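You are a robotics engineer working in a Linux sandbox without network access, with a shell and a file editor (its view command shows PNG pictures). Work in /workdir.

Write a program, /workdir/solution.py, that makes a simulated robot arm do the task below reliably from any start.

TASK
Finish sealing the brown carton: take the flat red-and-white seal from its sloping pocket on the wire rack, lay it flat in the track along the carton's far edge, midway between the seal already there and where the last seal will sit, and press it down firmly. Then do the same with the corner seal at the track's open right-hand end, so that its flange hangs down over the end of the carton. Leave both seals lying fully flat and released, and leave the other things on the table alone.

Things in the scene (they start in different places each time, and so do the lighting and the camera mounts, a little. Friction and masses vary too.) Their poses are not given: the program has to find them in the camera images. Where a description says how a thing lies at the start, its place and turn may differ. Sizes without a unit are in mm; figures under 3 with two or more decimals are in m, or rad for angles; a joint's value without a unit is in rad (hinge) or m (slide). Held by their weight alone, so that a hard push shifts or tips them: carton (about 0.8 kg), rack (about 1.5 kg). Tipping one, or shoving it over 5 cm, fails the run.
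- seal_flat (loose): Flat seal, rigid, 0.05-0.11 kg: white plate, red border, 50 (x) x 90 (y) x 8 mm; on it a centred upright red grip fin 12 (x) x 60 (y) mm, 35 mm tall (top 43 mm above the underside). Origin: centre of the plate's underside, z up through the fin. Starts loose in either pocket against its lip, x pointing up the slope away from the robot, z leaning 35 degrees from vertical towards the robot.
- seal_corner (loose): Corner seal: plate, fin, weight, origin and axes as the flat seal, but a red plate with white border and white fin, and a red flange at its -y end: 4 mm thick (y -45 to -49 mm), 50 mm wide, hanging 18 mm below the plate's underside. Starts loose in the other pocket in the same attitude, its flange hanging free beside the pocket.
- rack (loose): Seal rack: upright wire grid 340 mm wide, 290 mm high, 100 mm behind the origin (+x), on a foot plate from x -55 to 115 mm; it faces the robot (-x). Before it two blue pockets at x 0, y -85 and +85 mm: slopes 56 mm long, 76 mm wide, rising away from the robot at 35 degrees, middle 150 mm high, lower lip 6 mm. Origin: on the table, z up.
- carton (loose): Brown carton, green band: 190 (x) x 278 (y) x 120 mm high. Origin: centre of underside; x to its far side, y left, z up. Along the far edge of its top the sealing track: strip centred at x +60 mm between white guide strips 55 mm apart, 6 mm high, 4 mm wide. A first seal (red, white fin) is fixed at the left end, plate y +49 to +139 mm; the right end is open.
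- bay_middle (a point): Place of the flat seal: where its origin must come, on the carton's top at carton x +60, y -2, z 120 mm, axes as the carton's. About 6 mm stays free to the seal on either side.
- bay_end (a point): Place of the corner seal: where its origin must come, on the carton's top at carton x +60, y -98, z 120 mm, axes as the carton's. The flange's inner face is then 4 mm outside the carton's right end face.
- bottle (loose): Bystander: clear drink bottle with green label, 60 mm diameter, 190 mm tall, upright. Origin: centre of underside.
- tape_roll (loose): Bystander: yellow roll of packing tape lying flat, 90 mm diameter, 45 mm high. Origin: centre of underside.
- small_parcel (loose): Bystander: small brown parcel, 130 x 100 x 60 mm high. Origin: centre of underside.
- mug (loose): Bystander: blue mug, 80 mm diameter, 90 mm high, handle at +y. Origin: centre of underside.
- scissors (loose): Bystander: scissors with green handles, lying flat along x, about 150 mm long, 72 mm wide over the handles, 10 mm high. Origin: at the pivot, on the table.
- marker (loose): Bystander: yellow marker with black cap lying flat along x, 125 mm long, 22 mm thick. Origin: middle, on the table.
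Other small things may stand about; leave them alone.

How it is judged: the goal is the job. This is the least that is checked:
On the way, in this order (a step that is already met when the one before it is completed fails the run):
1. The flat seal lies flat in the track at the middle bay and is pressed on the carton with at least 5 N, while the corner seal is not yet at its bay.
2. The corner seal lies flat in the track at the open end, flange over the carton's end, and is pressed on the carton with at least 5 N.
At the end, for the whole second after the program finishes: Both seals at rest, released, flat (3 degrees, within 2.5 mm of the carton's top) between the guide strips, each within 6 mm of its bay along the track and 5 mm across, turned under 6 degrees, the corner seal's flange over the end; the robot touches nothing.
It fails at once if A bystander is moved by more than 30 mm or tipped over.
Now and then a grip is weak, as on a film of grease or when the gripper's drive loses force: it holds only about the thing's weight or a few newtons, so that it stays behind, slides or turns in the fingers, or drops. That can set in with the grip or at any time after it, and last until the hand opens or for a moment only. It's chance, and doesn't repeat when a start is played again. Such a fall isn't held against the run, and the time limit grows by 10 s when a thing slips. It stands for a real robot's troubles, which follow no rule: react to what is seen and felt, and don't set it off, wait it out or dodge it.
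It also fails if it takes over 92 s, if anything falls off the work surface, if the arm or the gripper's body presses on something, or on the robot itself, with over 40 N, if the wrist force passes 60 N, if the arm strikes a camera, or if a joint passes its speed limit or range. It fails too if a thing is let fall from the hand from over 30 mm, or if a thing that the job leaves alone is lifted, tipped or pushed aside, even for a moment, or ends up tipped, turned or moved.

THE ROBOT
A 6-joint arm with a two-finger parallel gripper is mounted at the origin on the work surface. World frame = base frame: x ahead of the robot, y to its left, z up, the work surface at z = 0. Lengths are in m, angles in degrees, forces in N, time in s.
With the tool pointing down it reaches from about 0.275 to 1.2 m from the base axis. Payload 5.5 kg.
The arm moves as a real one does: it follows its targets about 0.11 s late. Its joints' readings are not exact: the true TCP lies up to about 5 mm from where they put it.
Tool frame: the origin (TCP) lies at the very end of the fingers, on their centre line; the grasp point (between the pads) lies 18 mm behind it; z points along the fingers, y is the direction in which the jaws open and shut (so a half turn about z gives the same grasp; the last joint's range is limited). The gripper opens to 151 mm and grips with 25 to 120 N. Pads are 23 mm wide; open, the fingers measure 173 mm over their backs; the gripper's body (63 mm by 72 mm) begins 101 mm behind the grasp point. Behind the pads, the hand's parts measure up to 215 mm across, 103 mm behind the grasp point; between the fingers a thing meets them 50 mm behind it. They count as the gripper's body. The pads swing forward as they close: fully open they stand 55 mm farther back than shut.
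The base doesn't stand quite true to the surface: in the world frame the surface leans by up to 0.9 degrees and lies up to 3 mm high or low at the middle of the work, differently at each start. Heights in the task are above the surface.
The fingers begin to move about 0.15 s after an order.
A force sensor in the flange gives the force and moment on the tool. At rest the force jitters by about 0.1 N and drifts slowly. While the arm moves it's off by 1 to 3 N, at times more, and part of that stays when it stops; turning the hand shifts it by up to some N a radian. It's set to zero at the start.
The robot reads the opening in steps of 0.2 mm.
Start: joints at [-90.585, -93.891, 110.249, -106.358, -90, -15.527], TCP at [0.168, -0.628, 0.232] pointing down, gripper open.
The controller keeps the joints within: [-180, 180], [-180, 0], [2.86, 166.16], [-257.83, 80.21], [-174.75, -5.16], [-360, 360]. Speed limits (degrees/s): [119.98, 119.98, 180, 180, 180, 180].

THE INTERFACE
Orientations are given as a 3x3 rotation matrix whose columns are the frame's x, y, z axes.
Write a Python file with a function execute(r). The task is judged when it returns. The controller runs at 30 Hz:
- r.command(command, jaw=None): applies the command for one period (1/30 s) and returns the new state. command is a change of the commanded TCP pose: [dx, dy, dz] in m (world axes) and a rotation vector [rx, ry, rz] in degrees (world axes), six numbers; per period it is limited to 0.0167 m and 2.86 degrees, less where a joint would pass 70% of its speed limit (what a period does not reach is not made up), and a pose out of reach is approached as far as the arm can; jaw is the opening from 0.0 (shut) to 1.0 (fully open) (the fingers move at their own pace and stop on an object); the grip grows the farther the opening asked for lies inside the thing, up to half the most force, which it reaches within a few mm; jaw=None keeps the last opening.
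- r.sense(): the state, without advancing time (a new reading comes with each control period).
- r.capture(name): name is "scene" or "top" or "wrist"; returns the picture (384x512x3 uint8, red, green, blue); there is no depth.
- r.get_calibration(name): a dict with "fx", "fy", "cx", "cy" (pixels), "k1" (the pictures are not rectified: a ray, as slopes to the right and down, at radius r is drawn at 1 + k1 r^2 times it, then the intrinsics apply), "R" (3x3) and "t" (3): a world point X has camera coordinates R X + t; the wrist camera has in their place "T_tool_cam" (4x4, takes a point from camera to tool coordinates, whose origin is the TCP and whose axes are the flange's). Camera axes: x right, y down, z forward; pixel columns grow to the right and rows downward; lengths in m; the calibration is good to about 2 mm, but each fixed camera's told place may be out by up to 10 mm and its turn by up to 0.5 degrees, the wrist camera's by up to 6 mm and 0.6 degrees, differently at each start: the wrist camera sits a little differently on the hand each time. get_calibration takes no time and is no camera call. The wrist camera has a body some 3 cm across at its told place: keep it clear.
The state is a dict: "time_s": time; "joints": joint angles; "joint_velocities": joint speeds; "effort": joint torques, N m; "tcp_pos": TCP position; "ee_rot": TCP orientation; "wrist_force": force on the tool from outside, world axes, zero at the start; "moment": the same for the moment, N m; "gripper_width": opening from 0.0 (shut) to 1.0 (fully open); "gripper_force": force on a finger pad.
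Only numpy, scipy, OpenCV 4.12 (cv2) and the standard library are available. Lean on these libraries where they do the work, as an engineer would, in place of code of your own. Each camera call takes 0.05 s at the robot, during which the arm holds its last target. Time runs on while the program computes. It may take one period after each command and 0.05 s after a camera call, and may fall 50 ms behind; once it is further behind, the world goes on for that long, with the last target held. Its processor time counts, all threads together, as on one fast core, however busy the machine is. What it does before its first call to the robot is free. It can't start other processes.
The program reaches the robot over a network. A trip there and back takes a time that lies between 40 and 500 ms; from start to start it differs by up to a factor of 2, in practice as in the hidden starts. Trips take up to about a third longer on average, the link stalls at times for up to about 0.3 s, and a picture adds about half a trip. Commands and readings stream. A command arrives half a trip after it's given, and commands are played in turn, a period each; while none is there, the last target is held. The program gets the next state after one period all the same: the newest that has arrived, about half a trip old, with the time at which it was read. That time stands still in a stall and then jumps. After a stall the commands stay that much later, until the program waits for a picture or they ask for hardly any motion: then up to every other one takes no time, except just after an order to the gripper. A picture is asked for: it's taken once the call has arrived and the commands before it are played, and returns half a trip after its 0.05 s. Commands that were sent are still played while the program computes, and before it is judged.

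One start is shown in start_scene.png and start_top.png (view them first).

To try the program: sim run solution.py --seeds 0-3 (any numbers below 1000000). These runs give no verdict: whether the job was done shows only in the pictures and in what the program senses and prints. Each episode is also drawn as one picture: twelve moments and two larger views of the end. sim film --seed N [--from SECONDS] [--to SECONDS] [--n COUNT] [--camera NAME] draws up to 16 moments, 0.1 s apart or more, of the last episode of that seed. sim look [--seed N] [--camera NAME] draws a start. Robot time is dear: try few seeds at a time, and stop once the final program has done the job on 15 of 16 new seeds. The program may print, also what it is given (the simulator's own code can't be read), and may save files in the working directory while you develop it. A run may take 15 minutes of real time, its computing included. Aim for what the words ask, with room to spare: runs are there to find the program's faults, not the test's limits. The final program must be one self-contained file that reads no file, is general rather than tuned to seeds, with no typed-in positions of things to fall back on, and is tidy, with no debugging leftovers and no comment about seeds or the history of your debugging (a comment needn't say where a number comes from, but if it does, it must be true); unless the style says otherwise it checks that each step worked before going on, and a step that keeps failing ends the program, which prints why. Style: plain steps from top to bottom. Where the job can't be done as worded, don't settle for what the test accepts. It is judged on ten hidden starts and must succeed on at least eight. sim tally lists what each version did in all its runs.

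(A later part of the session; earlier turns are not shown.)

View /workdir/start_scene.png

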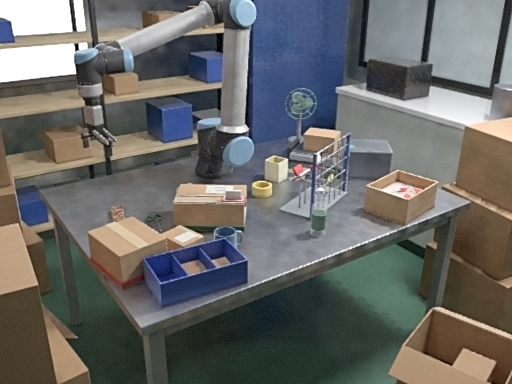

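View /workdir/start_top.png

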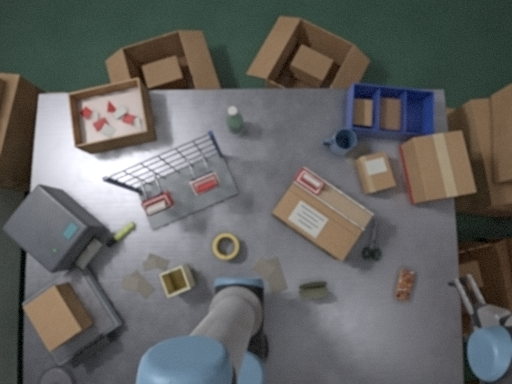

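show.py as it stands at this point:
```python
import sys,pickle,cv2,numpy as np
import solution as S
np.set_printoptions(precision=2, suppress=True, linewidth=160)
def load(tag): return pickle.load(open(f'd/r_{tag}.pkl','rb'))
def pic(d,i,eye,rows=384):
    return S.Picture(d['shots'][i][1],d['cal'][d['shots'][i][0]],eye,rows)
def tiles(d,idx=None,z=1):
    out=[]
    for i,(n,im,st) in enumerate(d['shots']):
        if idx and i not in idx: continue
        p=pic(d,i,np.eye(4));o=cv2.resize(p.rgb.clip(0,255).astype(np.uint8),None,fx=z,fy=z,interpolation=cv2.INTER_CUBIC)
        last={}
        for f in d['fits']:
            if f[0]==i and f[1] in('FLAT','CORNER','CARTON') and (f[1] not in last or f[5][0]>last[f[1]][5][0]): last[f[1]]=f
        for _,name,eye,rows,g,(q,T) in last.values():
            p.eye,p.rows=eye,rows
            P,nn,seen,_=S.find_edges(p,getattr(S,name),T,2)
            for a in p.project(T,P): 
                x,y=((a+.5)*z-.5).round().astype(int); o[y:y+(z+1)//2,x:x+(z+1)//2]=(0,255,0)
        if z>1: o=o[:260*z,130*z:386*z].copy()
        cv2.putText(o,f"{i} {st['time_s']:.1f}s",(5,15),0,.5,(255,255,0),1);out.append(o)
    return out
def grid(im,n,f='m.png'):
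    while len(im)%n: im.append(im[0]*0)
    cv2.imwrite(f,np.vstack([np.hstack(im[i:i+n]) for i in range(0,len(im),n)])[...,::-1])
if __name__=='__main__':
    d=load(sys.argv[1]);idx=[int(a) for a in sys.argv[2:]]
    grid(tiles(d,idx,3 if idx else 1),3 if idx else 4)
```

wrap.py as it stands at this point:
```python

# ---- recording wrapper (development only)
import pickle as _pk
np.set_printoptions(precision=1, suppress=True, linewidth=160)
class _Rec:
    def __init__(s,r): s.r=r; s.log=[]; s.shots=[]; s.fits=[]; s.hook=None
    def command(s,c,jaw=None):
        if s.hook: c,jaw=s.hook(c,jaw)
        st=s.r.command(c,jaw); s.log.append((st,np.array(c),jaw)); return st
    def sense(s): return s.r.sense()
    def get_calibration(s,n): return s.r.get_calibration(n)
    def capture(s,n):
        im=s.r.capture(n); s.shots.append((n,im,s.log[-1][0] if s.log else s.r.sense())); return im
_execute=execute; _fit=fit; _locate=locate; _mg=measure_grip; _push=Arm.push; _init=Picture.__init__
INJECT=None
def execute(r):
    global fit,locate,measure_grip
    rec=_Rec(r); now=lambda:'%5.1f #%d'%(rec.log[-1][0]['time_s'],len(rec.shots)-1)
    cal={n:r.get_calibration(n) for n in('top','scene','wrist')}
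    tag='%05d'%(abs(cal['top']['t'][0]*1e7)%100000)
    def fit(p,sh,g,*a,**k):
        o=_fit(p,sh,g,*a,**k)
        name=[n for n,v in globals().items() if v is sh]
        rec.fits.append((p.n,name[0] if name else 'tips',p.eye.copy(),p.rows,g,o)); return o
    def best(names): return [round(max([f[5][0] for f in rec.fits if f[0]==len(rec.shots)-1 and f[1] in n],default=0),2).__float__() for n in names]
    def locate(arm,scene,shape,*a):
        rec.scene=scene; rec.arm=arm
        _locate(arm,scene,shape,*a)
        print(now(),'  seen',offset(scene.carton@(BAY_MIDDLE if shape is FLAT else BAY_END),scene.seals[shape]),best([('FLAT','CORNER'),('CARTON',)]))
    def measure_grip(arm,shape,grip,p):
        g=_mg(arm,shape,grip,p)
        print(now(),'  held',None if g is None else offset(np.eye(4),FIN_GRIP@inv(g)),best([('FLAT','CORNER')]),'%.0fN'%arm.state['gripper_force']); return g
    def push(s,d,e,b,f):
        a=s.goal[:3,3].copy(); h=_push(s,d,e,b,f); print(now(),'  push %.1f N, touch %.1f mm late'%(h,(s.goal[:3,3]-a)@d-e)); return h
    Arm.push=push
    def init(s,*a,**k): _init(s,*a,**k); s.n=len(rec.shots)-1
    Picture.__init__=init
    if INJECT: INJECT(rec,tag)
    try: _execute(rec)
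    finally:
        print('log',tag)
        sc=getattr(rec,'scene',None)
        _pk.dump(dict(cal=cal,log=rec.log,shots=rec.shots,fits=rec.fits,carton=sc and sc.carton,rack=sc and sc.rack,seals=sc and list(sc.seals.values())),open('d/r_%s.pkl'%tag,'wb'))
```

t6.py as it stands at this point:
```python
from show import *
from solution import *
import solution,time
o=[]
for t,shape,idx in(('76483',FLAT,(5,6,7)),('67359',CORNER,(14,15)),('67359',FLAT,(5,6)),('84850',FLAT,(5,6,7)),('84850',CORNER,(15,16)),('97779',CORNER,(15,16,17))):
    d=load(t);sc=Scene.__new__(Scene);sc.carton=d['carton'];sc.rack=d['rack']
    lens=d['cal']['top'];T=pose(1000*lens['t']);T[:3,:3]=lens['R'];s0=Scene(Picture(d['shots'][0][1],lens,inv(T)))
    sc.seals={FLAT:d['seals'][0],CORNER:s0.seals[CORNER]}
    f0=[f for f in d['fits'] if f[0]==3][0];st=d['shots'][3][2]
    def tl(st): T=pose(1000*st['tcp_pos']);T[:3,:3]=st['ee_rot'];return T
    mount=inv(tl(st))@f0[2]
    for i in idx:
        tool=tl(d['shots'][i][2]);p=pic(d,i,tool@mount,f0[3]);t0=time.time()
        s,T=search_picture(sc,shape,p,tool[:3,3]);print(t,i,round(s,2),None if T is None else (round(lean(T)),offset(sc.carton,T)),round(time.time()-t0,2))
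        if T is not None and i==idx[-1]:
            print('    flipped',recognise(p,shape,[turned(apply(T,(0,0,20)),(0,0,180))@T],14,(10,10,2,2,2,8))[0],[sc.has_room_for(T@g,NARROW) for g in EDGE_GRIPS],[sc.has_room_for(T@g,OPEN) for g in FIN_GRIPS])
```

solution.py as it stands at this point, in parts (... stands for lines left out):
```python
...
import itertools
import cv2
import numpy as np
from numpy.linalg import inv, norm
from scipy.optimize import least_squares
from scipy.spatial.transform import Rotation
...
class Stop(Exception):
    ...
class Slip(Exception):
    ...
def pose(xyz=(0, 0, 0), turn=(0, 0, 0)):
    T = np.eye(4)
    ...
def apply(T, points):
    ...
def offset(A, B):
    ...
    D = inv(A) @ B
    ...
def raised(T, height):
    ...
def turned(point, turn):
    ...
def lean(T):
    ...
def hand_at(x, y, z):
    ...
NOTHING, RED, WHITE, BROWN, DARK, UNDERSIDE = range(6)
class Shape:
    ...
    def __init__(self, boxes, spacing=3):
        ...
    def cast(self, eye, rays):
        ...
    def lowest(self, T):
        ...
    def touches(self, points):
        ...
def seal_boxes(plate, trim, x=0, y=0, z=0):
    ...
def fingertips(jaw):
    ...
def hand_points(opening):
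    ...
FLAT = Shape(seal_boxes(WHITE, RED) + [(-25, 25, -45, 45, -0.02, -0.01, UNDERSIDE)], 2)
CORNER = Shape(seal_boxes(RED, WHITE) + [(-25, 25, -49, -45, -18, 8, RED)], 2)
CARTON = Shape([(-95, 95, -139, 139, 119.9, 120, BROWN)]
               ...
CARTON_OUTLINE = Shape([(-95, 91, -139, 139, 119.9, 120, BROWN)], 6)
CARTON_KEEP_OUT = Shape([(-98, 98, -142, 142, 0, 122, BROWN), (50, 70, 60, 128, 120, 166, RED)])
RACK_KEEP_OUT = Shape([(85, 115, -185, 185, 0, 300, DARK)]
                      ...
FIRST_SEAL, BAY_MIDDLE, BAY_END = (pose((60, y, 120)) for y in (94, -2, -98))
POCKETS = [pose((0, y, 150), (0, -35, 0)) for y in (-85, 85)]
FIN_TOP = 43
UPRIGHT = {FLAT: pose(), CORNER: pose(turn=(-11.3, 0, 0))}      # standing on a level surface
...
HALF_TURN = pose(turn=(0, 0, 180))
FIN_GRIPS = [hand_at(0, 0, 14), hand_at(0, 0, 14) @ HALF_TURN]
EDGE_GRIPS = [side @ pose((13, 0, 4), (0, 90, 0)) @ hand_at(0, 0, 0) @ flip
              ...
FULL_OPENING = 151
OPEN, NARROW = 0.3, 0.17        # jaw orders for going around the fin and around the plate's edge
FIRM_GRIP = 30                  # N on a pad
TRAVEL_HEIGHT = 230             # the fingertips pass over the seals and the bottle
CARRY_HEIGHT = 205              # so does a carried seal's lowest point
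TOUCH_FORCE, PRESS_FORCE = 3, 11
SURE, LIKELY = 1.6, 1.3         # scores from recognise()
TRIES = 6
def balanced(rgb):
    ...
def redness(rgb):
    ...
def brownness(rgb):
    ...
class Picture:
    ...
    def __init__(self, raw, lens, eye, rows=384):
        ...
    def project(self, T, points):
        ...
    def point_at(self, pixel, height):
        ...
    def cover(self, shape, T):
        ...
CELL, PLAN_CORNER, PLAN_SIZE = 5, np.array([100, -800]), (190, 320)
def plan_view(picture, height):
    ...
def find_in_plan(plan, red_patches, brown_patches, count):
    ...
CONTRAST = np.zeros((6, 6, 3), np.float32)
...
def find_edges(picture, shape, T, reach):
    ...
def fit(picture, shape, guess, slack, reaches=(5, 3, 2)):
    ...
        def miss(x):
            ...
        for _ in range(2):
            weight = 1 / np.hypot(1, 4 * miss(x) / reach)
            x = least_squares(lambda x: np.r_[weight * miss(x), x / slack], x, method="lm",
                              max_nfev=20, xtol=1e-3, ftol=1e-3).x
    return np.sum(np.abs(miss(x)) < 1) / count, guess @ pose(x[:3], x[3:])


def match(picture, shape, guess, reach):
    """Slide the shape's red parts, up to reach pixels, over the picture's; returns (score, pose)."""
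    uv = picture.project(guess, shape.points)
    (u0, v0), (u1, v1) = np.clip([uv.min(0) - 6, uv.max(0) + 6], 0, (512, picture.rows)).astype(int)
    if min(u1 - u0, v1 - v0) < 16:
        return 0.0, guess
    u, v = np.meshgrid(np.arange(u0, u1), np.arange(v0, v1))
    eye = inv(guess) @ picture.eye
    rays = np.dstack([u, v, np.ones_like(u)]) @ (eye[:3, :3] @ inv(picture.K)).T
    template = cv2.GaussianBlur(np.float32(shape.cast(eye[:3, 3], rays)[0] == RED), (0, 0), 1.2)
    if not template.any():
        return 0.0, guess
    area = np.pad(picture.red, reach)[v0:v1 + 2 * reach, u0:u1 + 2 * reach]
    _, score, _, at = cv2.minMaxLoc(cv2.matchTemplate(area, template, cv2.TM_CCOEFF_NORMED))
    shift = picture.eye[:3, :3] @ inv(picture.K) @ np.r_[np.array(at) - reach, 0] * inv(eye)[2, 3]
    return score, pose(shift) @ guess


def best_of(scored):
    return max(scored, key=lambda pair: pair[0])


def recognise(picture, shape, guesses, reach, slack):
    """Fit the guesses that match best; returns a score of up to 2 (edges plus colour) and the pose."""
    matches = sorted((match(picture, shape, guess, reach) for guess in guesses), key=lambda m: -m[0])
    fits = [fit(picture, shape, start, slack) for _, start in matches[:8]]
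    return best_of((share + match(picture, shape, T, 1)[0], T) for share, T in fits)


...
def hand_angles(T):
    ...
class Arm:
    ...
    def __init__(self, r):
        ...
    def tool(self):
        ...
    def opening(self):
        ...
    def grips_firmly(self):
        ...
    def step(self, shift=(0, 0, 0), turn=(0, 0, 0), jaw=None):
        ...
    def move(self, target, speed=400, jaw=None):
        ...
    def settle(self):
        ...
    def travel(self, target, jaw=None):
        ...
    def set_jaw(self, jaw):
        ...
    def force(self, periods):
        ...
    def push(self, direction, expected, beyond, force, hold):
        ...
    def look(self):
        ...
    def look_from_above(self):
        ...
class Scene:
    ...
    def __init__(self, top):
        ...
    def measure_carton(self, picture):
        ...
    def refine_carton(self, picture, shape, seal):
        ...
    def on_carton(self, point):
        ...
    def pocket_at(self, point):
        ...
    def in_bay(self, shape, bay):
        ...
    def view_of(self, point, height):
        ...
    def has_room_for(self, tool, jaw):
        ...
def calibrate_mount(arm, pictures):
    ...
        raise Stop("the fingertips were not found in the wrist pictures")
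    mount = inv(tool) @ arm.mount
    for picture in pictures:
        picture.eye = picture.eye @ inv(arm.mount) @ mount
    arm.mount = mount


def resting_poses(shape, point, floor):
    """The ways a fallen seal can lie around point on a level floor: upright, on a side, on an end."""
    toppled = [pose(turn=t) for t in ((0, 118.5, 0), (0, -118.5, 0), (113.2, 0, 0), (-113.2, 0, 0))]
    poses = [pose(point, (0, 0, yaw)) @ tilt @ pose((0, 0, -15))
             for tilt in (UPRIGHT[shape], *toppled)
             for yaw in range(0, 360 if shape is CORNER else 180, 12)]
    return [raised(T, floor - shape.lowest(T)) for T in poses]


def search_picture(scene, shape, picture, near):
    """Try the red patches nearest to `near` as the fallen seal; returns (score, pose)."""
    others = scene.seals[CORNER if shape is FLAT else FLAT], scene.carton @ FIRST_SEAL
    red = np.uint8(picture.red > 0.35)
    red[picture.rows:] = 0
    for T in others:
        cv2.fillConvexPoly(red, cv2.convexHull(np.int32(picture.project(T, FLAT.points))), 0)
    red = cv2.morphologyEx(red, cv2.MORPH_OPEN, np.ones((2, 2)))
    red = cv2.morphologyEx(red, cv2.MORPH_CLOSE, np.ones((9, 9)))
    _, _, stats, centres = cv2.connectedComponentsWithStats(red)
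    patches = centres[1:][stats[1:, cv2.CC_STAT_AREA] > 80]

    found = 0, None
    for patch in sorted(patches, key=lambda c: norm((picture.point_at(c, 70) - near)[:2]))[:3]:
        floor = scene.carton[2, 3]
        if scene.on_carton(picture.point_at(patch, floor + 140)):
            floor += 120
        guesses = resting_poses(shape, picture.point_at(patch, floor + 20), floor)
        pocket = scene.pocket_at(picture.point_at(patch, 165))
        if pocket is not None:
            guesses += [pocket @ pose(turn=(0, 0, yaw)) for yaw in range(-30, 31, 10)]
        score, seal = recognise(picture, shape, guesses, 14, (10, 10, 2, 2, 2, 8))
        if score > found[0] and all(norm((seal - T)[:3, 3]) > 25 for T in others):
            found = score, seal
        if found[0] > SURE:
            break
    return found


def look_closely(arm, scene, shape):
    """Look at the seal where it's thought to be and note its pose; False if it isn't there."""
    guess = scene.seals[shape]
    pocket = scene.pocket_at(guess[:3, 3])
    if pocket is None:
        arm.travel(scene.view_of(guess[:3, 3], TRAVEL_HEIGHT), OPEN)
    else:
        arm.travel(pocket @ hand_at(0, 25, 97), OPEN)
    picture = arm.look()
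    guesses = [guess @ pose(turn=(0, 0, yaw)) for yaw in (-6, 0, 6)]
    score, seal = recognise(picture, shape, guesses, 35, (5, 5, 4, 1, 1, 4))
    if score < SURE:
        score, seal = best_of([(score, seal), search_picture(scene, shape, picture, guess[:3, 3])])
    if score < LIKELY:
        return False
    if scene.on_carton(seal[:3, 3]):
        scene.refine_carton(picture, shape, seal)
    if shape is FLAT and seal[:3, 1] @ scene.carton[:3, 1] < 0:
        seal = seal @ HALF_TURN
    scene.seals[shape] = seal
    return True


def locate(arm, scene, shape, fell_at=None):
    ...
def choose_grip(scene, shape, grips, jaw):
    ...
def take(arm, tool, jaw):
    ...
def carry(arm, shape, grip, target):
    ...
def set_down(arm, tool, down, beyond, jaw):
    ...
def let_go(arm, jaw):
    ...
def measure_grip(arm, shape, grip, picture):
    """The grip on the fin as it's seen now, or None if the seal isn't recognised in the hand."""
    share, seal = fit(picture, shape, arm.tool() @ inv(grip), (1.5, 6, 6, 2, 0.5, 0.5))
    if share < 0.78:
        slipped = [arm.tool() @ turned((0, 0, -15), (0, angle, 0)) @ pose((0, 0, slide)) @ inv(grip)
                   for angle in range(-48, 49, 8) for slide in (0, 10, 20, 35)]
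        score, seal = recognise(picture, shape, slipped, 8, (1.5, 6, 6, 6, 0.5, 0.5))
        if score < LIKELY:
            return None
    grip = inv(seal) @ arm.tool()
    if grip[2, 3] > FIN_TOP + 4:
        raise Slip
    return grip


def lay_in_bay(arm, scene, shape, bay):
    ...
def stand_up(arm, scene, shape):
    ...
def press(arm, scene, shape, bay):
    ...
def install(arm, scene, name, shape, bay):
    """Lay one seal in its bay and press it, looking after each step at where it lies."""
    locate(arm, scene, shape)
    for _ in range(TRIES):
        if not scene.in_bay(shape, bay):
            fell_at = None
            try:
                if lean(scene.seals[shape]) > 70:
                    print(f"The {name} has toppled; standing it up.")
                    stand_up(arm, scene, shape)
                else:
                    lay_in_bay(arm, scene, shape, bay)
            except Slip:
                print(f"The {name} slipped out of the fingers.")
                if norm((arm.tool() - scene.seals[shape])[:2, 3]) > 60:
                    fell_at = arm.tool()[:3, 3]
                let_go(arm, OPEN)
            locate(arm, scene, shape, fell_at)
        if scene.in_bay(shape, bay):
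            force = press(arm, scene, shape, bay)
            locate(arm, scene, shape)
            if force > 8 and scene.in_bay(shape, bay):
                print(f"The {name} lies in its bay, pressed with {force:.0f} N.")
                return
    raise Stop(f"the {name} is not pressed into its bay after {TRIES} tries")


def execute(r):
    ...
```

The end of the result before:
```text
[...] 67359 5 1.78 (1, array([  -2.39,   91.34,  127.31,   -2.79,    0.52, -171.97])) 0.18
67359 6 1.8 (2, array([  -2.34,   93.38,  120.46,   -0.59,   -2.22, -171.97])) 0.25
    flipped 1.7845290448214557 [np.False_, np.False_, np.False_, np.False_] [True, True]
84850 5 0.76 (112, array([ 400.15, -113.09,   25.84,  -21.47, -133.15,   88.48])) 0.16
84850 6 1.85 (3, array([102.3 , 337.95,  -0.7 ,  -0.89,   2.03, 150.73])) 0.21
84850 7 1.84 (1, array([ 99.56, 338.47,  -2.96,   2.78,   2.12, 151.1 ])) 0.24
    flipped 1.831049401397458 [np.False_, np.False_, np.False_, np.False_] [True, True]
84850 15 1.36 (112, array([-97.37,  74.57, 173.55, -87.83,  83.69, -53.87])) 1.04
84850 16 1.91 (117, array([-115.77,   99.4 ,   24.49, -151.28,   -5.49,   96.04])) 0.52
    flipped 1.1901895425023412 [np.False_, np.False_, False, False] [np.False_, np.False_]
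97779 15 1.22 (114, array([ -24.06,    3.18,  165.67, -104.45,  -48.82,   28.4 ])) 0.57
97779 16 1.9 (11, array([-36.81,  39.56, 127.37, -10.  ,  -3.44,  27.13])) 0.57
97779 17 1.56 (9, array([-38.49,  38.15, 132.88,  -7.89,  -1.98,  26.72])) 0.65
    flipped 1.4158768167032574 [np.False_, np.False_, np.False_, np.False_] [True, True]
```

```bash
cd /workdir; python3 - <<'E'
h=open('head.py').read()
a=h.index("def fit(");b=h.index("def match(")
h=h[:a]+'''def fit(picture, shape, guess, slack, reaches=(5, 3, 2), axes=np.eye(4)):
    """Pull the shape's edges onto the picture's; returns the share that found one, and the pose.

    slack is how far the guess may be out, in shifts along and turns about the axes of `axes`.
    """
    frame = axes.copy()
    frame[:3, 3] = guess[:3, 3]
    in_frame = inv(frame) @ guess

    def moved(x):
        return frame @ pose(x[:3], x[3:]) @ in_frame

    def miss(x):
        return ((picture.project(moved(x), points) - seen) * normal).sum(1)

    x = np.zeros(6)
    for reach in reaches:
        points, normal, seen, count = find_edges(picture, shape, moved(x), reach)
        if len(points) < 20:
            return 0.0, guess
        for _ in range(2):
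            weight = 1 / np.hypot(1, 4 * miss(x) / reach)
            x = least_squares(lambda x: np.r_[weight * miss(x), x / slack], x, method="lm",
                              max_nfev=20, xtol=1e-3, ftol=1e-3).x
    return np.sum(np.abs(miss(x)) < 1) / count, moved(x)


'''+h[b:]
h=h.replace("def recognise(picture, shape, guesses, reach, slack):","def recognise(picture, shape, guesses, reach, slack, axes=np.eye(4)):").replace("fit(picture, shape, start, slack) for","fit(picture, shape, start, slack, axes=axes) for")
open('head.py','w').write(h)
s=open('tail.py').read()
s=s.replace("picture.red > 0.35","picture.red > 0.25").replace("(10, 10, 2, 2, 2, 8))","(10, 10, 0.4, 1.5, 1.5, 8))")
s=s.replace('''    score, seal = recognise(picture, shape, guesses, 35, (5, 5, 4, 1, 1, 4))
''','''    score, seal = recognise(picture, shape, guesses, 35, (5, 5, 0.4 if toppled(guess) else 4, 1, 1, 4))
''')
s=s.replace("if lean(scene.seals[shape]) > 70:","if toppled(scene.seals[shape]):")
s=s.replace('''    toppled = [pose(turn=t)''','''    tipped = [pose(turn=t)''').replace("*toppled)","*tipped)")
s=s.replace('''def resting_poses(''','''def toppled(seal):
    return lean(seal) > 70


def resting_poses(''')
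s=s.replace('''    share, seal = fit(picture, shape, arm.tool() @ inv(grip), (1.5, 6, 6, 2, 0.5, 0.5))
''','''    tool = arm.tool()
    share, seal = fit(picture, shape, tool @ inv(grip), (6, 1.5, 6, 0.5, 2, 0.5), axes=tool)
''').replace("slipped = [arm.tool() @","slipped = [tool @").replace("8, (1.5, 6, 6, 6, 0.5, 0.5))","8, (6, 1.5, 6, 0.5, 6, 0.5), tool)").replace("grip = inv(seal) @ arm.tool()","grip = inv(seal) @ tool")
open('tail.py','w').write(s)
w=open('wrap.py').read()
w=w.replace("FIN_GRIP@inv(g)","FIN_GRIPS[0]@inv(g)").replace("def push(s,d,e,b,f):","def push(s,d,e,b,f,n):").replace("_push(s,d,e,b,f)","_push(s,d,e,b,f,n)")
w=w.replace("global fit,locate,measure_grip","global fit,locate,measure_grip,recognise").replace("_execute=execute;","_execute=execute; _rc=recognise;")
w=w.replace("    def best(names)","    def recognise(*a,**k):\n        o=_rc(*a,**k); rec.score=o[0]; return o\n    def best(names)").replace("best([('FLAT','CORNER'),('CARTON',)]))","best([('FLAT','CORNER'),('CARTON',)]),'%.2f'%rec.score)")
open('wrap.py','w').write(w)
E
cat head.py tail.py > solution.py; sed -i 's/(10,10,2,2,2,8)/(10,10,.4,2,2,8)/' t6.py; python3 t6.py; mkdir -p drop1; cp d/r_{76483,67359,84850,97779}.pkl drop1/
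(cat solution.py wrap.py inj.py; echo "SPAN=(0.0,0.6)") > dev.py; sim run dev.py --seeds 11,14,15,16
```

```text
76483 5 0 None 0.01
76483 6 1.94 (117, array([-83.56, 198.49,  32.69, 119.06, -62.5 ,  71.69])) 0.26
76483 7 1.97 (117, array([-84.41, 198.89,  31.91, 118.87, -62.68,  71.58])) 0.26
    flipped 1.3083497405530937 [False, False, np.False_, np.False_] [np.False_, np.False_]
67359 14 1.88 (115, array([ -13.24,  -34.53,  151.61,  -12.25, -113.52,   -8.89])) 0.51
67359 15 1.81 (119, array([-22.5 , -32.41, 146.64, 151.08, -18.58,  88.13])) 0.65
    flipped 1.0043978030178824 [True, True, np.False_, np.False_] [np.False_, np.False_]
67359 5 1.77 (1, array([  -2.28,   91.04,  128.26,   -2.58,    0.45, -171.89])) 0.34
67359 6 1.79 (2, array([  -2.35,   93.2 ,  121.21,   -0.47,   -2.3 , -171.96])) 0.43
    flipped 1.765286918481191 [np.False_, np.False_, np.False_, np.False_] [True, True]
84850 5 0.74 (118, array([ 422.6 , -114.9 ,   18.07,   73.94,  -97.34,   42.63])) 0.23
84850 6 1.85 (3, array([102.14, 337.92,  -0.32,  -0.64,   1.82, 150.75])) 0.35
84850 7 1.84 (1, array([ 99.55, 338.35,  -2.2 ,   2.75,   1.88, 151.14])) 0.41
    flipped 1.8404137257256026 [np.False_, np.False_, np.False_, np.False_] [True, True]
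84850 15 1.45 (110, array([-98.29,  75.41, 163.78, -87.18,  83.45, -55.9 ])) 0.89
84850 16 1.86 (117, array([-115.69,   98.94,   26.68,  151.54,    4.68,  -96.14])) 0.53
    flipped 1.1394560792037016 [np.False_, np.False_, False, False] [np.False_, np.False_]
97779 15 1.2 (112, array([ -32.45,   14.83,  170.27,   62.31, -110.36,  -75.5 ])) 0.61
97779 16 1.9 (11, array([-36.08,  39.39, 124.79,  -9.9 ,  -3.41,  27.31])) 0.54
97779 17 1.72 (11, array([-39.85,  40.26, 134.54,  -9.84,  -3.2 ,  26.81])) 0.68
    flipped 1.4197327726710158 [np.False_, np.False_, np.False_, np.False_] [True, True]
seed 11: stopped at 10.12 s: the program stopped with an error, or used up its computing time (10.12 s, 0.53 s of it while the program computed)
  peaks (forces smoothed over 0.04 s; joint_speed as a share of its limit): {'wrist_N': 5.57, 'joint_speed': 0.61}
  printed:
    Traceback (most recent call last):
      File "/workdir/dev.py", line 837, in execute
        try: _execute(rec)
             ~~~~~~~~^^^^^
      File "/workdir/dev.py", line 785, in execute
        install(arm, scene, "flat seal", FLAT, BAY_MIDDLE)
        ~~~~~~~^^^^^^^^^^^^^^^^^^^^^^^^^^^^^^^^^^^^^^^^^^^
      File "/workdir/dev.py", line 752, in install
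        lay_in_bay(arm, scene, shape, bay)
        ~~~~~~~~~~^^^^^^^^^^^^^^^^^^^^^^^^
      File "/workdir/dev.py", line 692, in lay_in_bay
        if not take(arm, seal @ planned, OPEN):
               ~~~~^^^^^^^^^^^^^^^^^^^^^^^^^^^
      File "/workdir/dev.py", line 648, in take
        arm.move(raised(tool @ pose((0, 0, -22)), 8), 120)
        ~~~~~~~~^^^^^^^^^^^^^^^^^^^^^^^^^^^^^^^^^^^^^^^^^^
      File "/workdir/dev.py", line 389, in move
        self.step(share * shift, turn, jaw)
        ~~~~~~~~~^^^^^^^^^^^^^^^^^^^^^^^^^^
      File "/workdir/dev.py", line 369, in step
        self.state = self.r.command([*np.divide(shift, 1000), *turn], jaw)
                     ~~~~~~~~~~~~~~^^^^^^^^^^^^^^^^^^^^^^^^^^^^^^^^^^^^^^^
      File "/workdir/dev.py", line 804, in command
        if s.hook: c,jaw=s.hook(c,jaw)
                         ~~~~~~^^^^^^^
      File "/workdir/dev.py", line 852, in hook
        k=int(lies_in_bay(rec.scene,FLAT,BAY_MIDDLE) and norm((arm.goal-rec.scene.seals[FLAT])[:3,3])>90)
              ^^^^^^^^^^^
    NameError: name 'lies_in_bay' is not defined. Did you mean: 'lay_in_bay'?
      6.9 #3   seen [-245.2  432.8   35.7    8.3  -34.8   27. ] [0.89, 0.0] 1.86
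    log 67359
seed 14: stopped at 6.46 s: the force at the wrist passed 60 N (6.46 s, 0.57 s of it while the program computed)
  peaks (forces smoothed over 0.04 s; joint_speed as a share of its limit): {'wrist_N': 73.06, 'joint_speed': 0.4}
  printed:
    log 87000
seed 15: stopped at 11.43 s: the program stopped with an error, or used up its computing time (11.43 s, 0.6 s of it while the program computed)
  peaks (forces smoothed over 0.04 s; joint_speed as a share of its limit): {'wrist_N': 7.15, 'joint_speed': 0.42}
  printed:
    Traceback (most recent call last):
      File "/workdir/dev.py", line 837, in execute
        try: _execute(rec)
             ~~~~~~~~^^^^^
      File "/workdir/dev.py", line 785, in execute
        install(arm, scene, "flat seal", FLAT, BAY_MIDDLE)
        ~~~~~~~^^^^^^^^^^^^^^^^^^^^^^^^^^^^^^^^^^^^^^^^^^^
      File "/workdir/dev.py", line 752, in install
        lay_in_bay(arm, scene, shape, bay)
        ~~~~~~~~~~^^^^^^^^^^^^^^^^^^^^^^^^
      File "/workdir/dev.py", line 692, in lay_in_bay
        if not take(arm, seal @ planned, OPEN):
               ~~~~^^^^^^^^^^^^^^^^^^^^^^^^^^^
      File "/workdir/dev.py", line 648, in take
        arm.move(raised(tool @ pose((0, 0, -22)), 8), 120)
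        ~~~~~~~~^^^^^^^^^^^^^^^^^^^^^^^^^^^^^^^^^^^^^^^^^^
      File "/workdir/dev.py", line 389, in move
        self.step(share * shift, turn, jaw)
        ~~~~~~~~~^^^^^^^^^^^^^^^^^^^^^^^^^^
      File "/workdir/dev.py", line 369, in step
        self.state = self.r.command([*np.divide(shift, 1000), *turn], jaw)
                     ~~~~~~~~~~~~~~^^^^^^^^^^^^^^^^^^^^^^^^^^^^^^^^^^^^^^^
      File "/workdir/dev.py", line 804, in command
        if s.hook: c,jaw=s.hook(c,jaw)
                         ~~~~~~^^^^^^^
      File "/workdir/dev.py", line 852, in hook
        k=int(lies_in_bay(rec.scene,FLAT,BAY_MIDDLE) and norm((arm.goal-rec.scene.seals[FLAT])[:3,3])>90)
              ^^^^^^^^^^^
    NameError: name 'lies_in_bay' is not defined. Did you mean: 'lay_in_bay'?
      7.8 #3   seen [-209.   354.3   32.    23.1  -30.8   69.6] [0.85, 0.0] 1.79
    log 38282
seed 16: stopped at 11.11 s: the program stopped with an error, or used up its computing time (11.11 s, 0.55 s of it while the program computed)
  peaks (forces smoothed over 0.04 s; joint_speed as a share of its limit): {'wrist_N': 7.17, 'joint_speed': 0.4}
  printed:
    Traceback (most recent call last):
      File "/workdir/dev.py", line 837, in execute
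        try: _execute(rec)
             ~~~~~~~~^^^^^
      File "/workdir/dev.py", line 785, in execute
        install(arm, scene, "flat seal", FLAT, BAY_MIDDLE)
        ~~~~~~~^^^^^^^^^^^^^^^^^^^^^^^^^^^^^^^^^^^^^^^^^^^
      File "/workdir/dev.py", line 752, in install
        lay_in_bay(arm, scene, shape, bay)
        ~~~~~~~~~~^^^^^^^^^^^^^^^^^^^^^^^^
      File "/workdir/dev.py", line 692, in lay_in_bay
        if not take(arm, seal @ planned, OPEN):
               ~~~~^^^^^^^^^^^^^^^^^^^^^^^^^^^
      File "/workdir/dev.py", line 648, in take
        arm.move(raised(tool @ pose((0, 0, -22)), 8), 120)
        ~~~~~~~~^^^^^^^^^^^^^^^^^^^^^^^^^^^^^^^^^^^^^^^^^^
      File "/workdir/dev.py", line 389, in move
        self.step(share * shift, turn, jaw)
        ~~~~~~~~~^^^^^^^^^^^^^^^^^^^^^^^^^^
      File "/workdir/dev.py", line 369, in step
        self.state = self.r.command([*np.divide(shift, 1000), *turn], jaw)
                     ~~~~~~~~~~~~~~^^^^^^^^^^^^^^^^^^^^^^^^^^^^^^^^^^^^^^^
      File "/workdir/dev.py", line 804, in command
        if s.hook: c,jaw=s.hook(c,jaw)
                         ~~~~~~^^^^^^^
      File "/workdir/dev.py", line 852, in hook
        k=int(lies_in_bay(rec.scene,FLAT,BAY_MIDDLE) and norm((arm.goal-rec.scene.seals[FLAT])[:3,3])>90)
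              ^^^^^^^^^^^
    NameError: name 'lies_in_bay' is not defined. Did you mean: 'lay_in_bay'?
      7.6 #3   seen [-306.7  441.1   36.1   11.2  -34.7   33.8] [0.9, 0.0] 1.82
    log 39772
seed 11 drawn, picture: /workdir/pics/film_22_11.png
seed 14 drawn, picture: /workdir/pics/film_22_14.png
seed 15 drawn, picture: /workdir/pics/film_22_15.png
seed 16 drawn, picture: /workdir/pics/film_22_16.png
4 run
```

```bash
cd /workdir; sed -i 's/lies_in_bay(rec.scene,FLAT,BAY_MIDDLE)/rec.scene.in_bay(FLAT,BAY_MIDDLE)/' inj.py; sim film --seed 14 --from 4.5 --to 6.5 --n 6; python3 - <<'E'
from show import *
from solution import *
d=load('87000');print(d['rack'],hand_angles(d['rack']@hand_at(0,0,0)),d['carton'],[s[:3,3] for s in d['seals']])
for st,c,j in d['log'][-50::3]: print(round(st['time_s'],2),st['tcp_pos']*1000,st['wrist_force'],st['joints'])
grid(tiles(d),3)
E
```

View /workdir/pics/film_22_14.png

```text
picture: /workdir/pics/part_0_14.png
[[  1.    -0.07   0.   470.  ]
 [  0.07   1.     0.   205.  ]
 [  0.     0.     1.     0.  ]
 [  0.     0.     0.     1.  ]] [0. 0. 4.] [[   0.93    0.35   -0.03  613.27]
 [  -0.35    0.94    0.02 -176.48]
 [   0.03   -0.01    1.      1.35]
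 [   0.      0.      0.      1.  ]] [array([460.78, 292.93, 149.64]), array([469.4 , 123.27, 149.32])]
4.45 [ 623.38 -156.38  260.09] [ 0.54  1.43 -0.37] [ -29.79  -95.33  108.64 -103.31  -90.     79.9 ]
4.55 [ 626.44 -153.19  259.98] [ 0.07  1.07 -0.24] [ -29.4   -95.11  108.46 -103.34  -90.     80.52]
4.64 [ 627.11 -152.51  259.97] [-0.42  0.57 -0.24] [ -29.31  -95.06  108.41 -103.35  -90.     80.67]
5.04 [ 627.21 -152.44  259.99] [-0.23  0.42 -0.12] [ -29.3   -95.05  108.4  -103.35  -90.     80.7 ]
5.14 [ 627.21 -152.44  259.99] [-0.37  0.27 -0.28] [ -29.3   -95.05  108.4  -103.35  -90.     80.7 ]
5.24 [ 627.11 -152.21  259.98] [ 0.05 -0.42 -0.02] [ -29.29  -95.08  108.44 -103.38  -90.     80.7 ]
5.34 [ 625.71 -149.25  259.74] [ 0.45 -1.06 -0.64] [ -29.14  -95.43  108.82 -103.64  -89.96   80.7 ]
5.44 [ 621.98 -141.38  259.19] [-0.63 -2.24 -0.09] [ -28.73  -96.34  109.82 -104.31  -89.86   80.7 ]
5.54 [ 615.89 -128.47  258.42] [ 0.98 -1.07 -0.18] [ -28.03  -97.83  111.41 -105.38  -89.71   80.73]
5.63 [ 608.29 -112.38  257.44] [ 0.97 -0.75 -0.36] [ -27.13  -99.67  113.34 -106.67  -89.52   80.81]
5.73 [597.98 -90.6  256.09] [ 0.37 -0.52 -0.17] [ -25.84 -102.13  115.85 -108.34  -89.27   80.99]
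5.84 [584.73 -62.59 254.36] [-0.08 -1.18  0.13] [ -24.05 -105.25  118.94 -110.4   -88.98   81.37]
5.94 [570.86 -33.3  252.52] [-2.09  0.03  0.14] [ -21.98 -108.42  121.98 -112.46  -88.74   81.96]
6.04 [555.76  -1.42 250.5 ] [ 0.39 -1.25  0.13] [ -19.47 -111.76  125.08 -114.63  -88.58   82.86]
6.14 [540.79  30.97 249.72] [ 1.18 -3.59 -2.13] [ -16.49 -115.12  128.05 -116.99  -88.69   84.17]
6.24 [523.71  66.68 246.68] [ 2.92 -2.31  1.88] [ -12.92 -118.32  130.99 -119.28  -88.85   85.92]
6.33 [508.47  98.85 244.63] [-0.54 -3.81  2.42] [  -9.15 -120.94  133.44 -121.57  -89.37   87.96]
```

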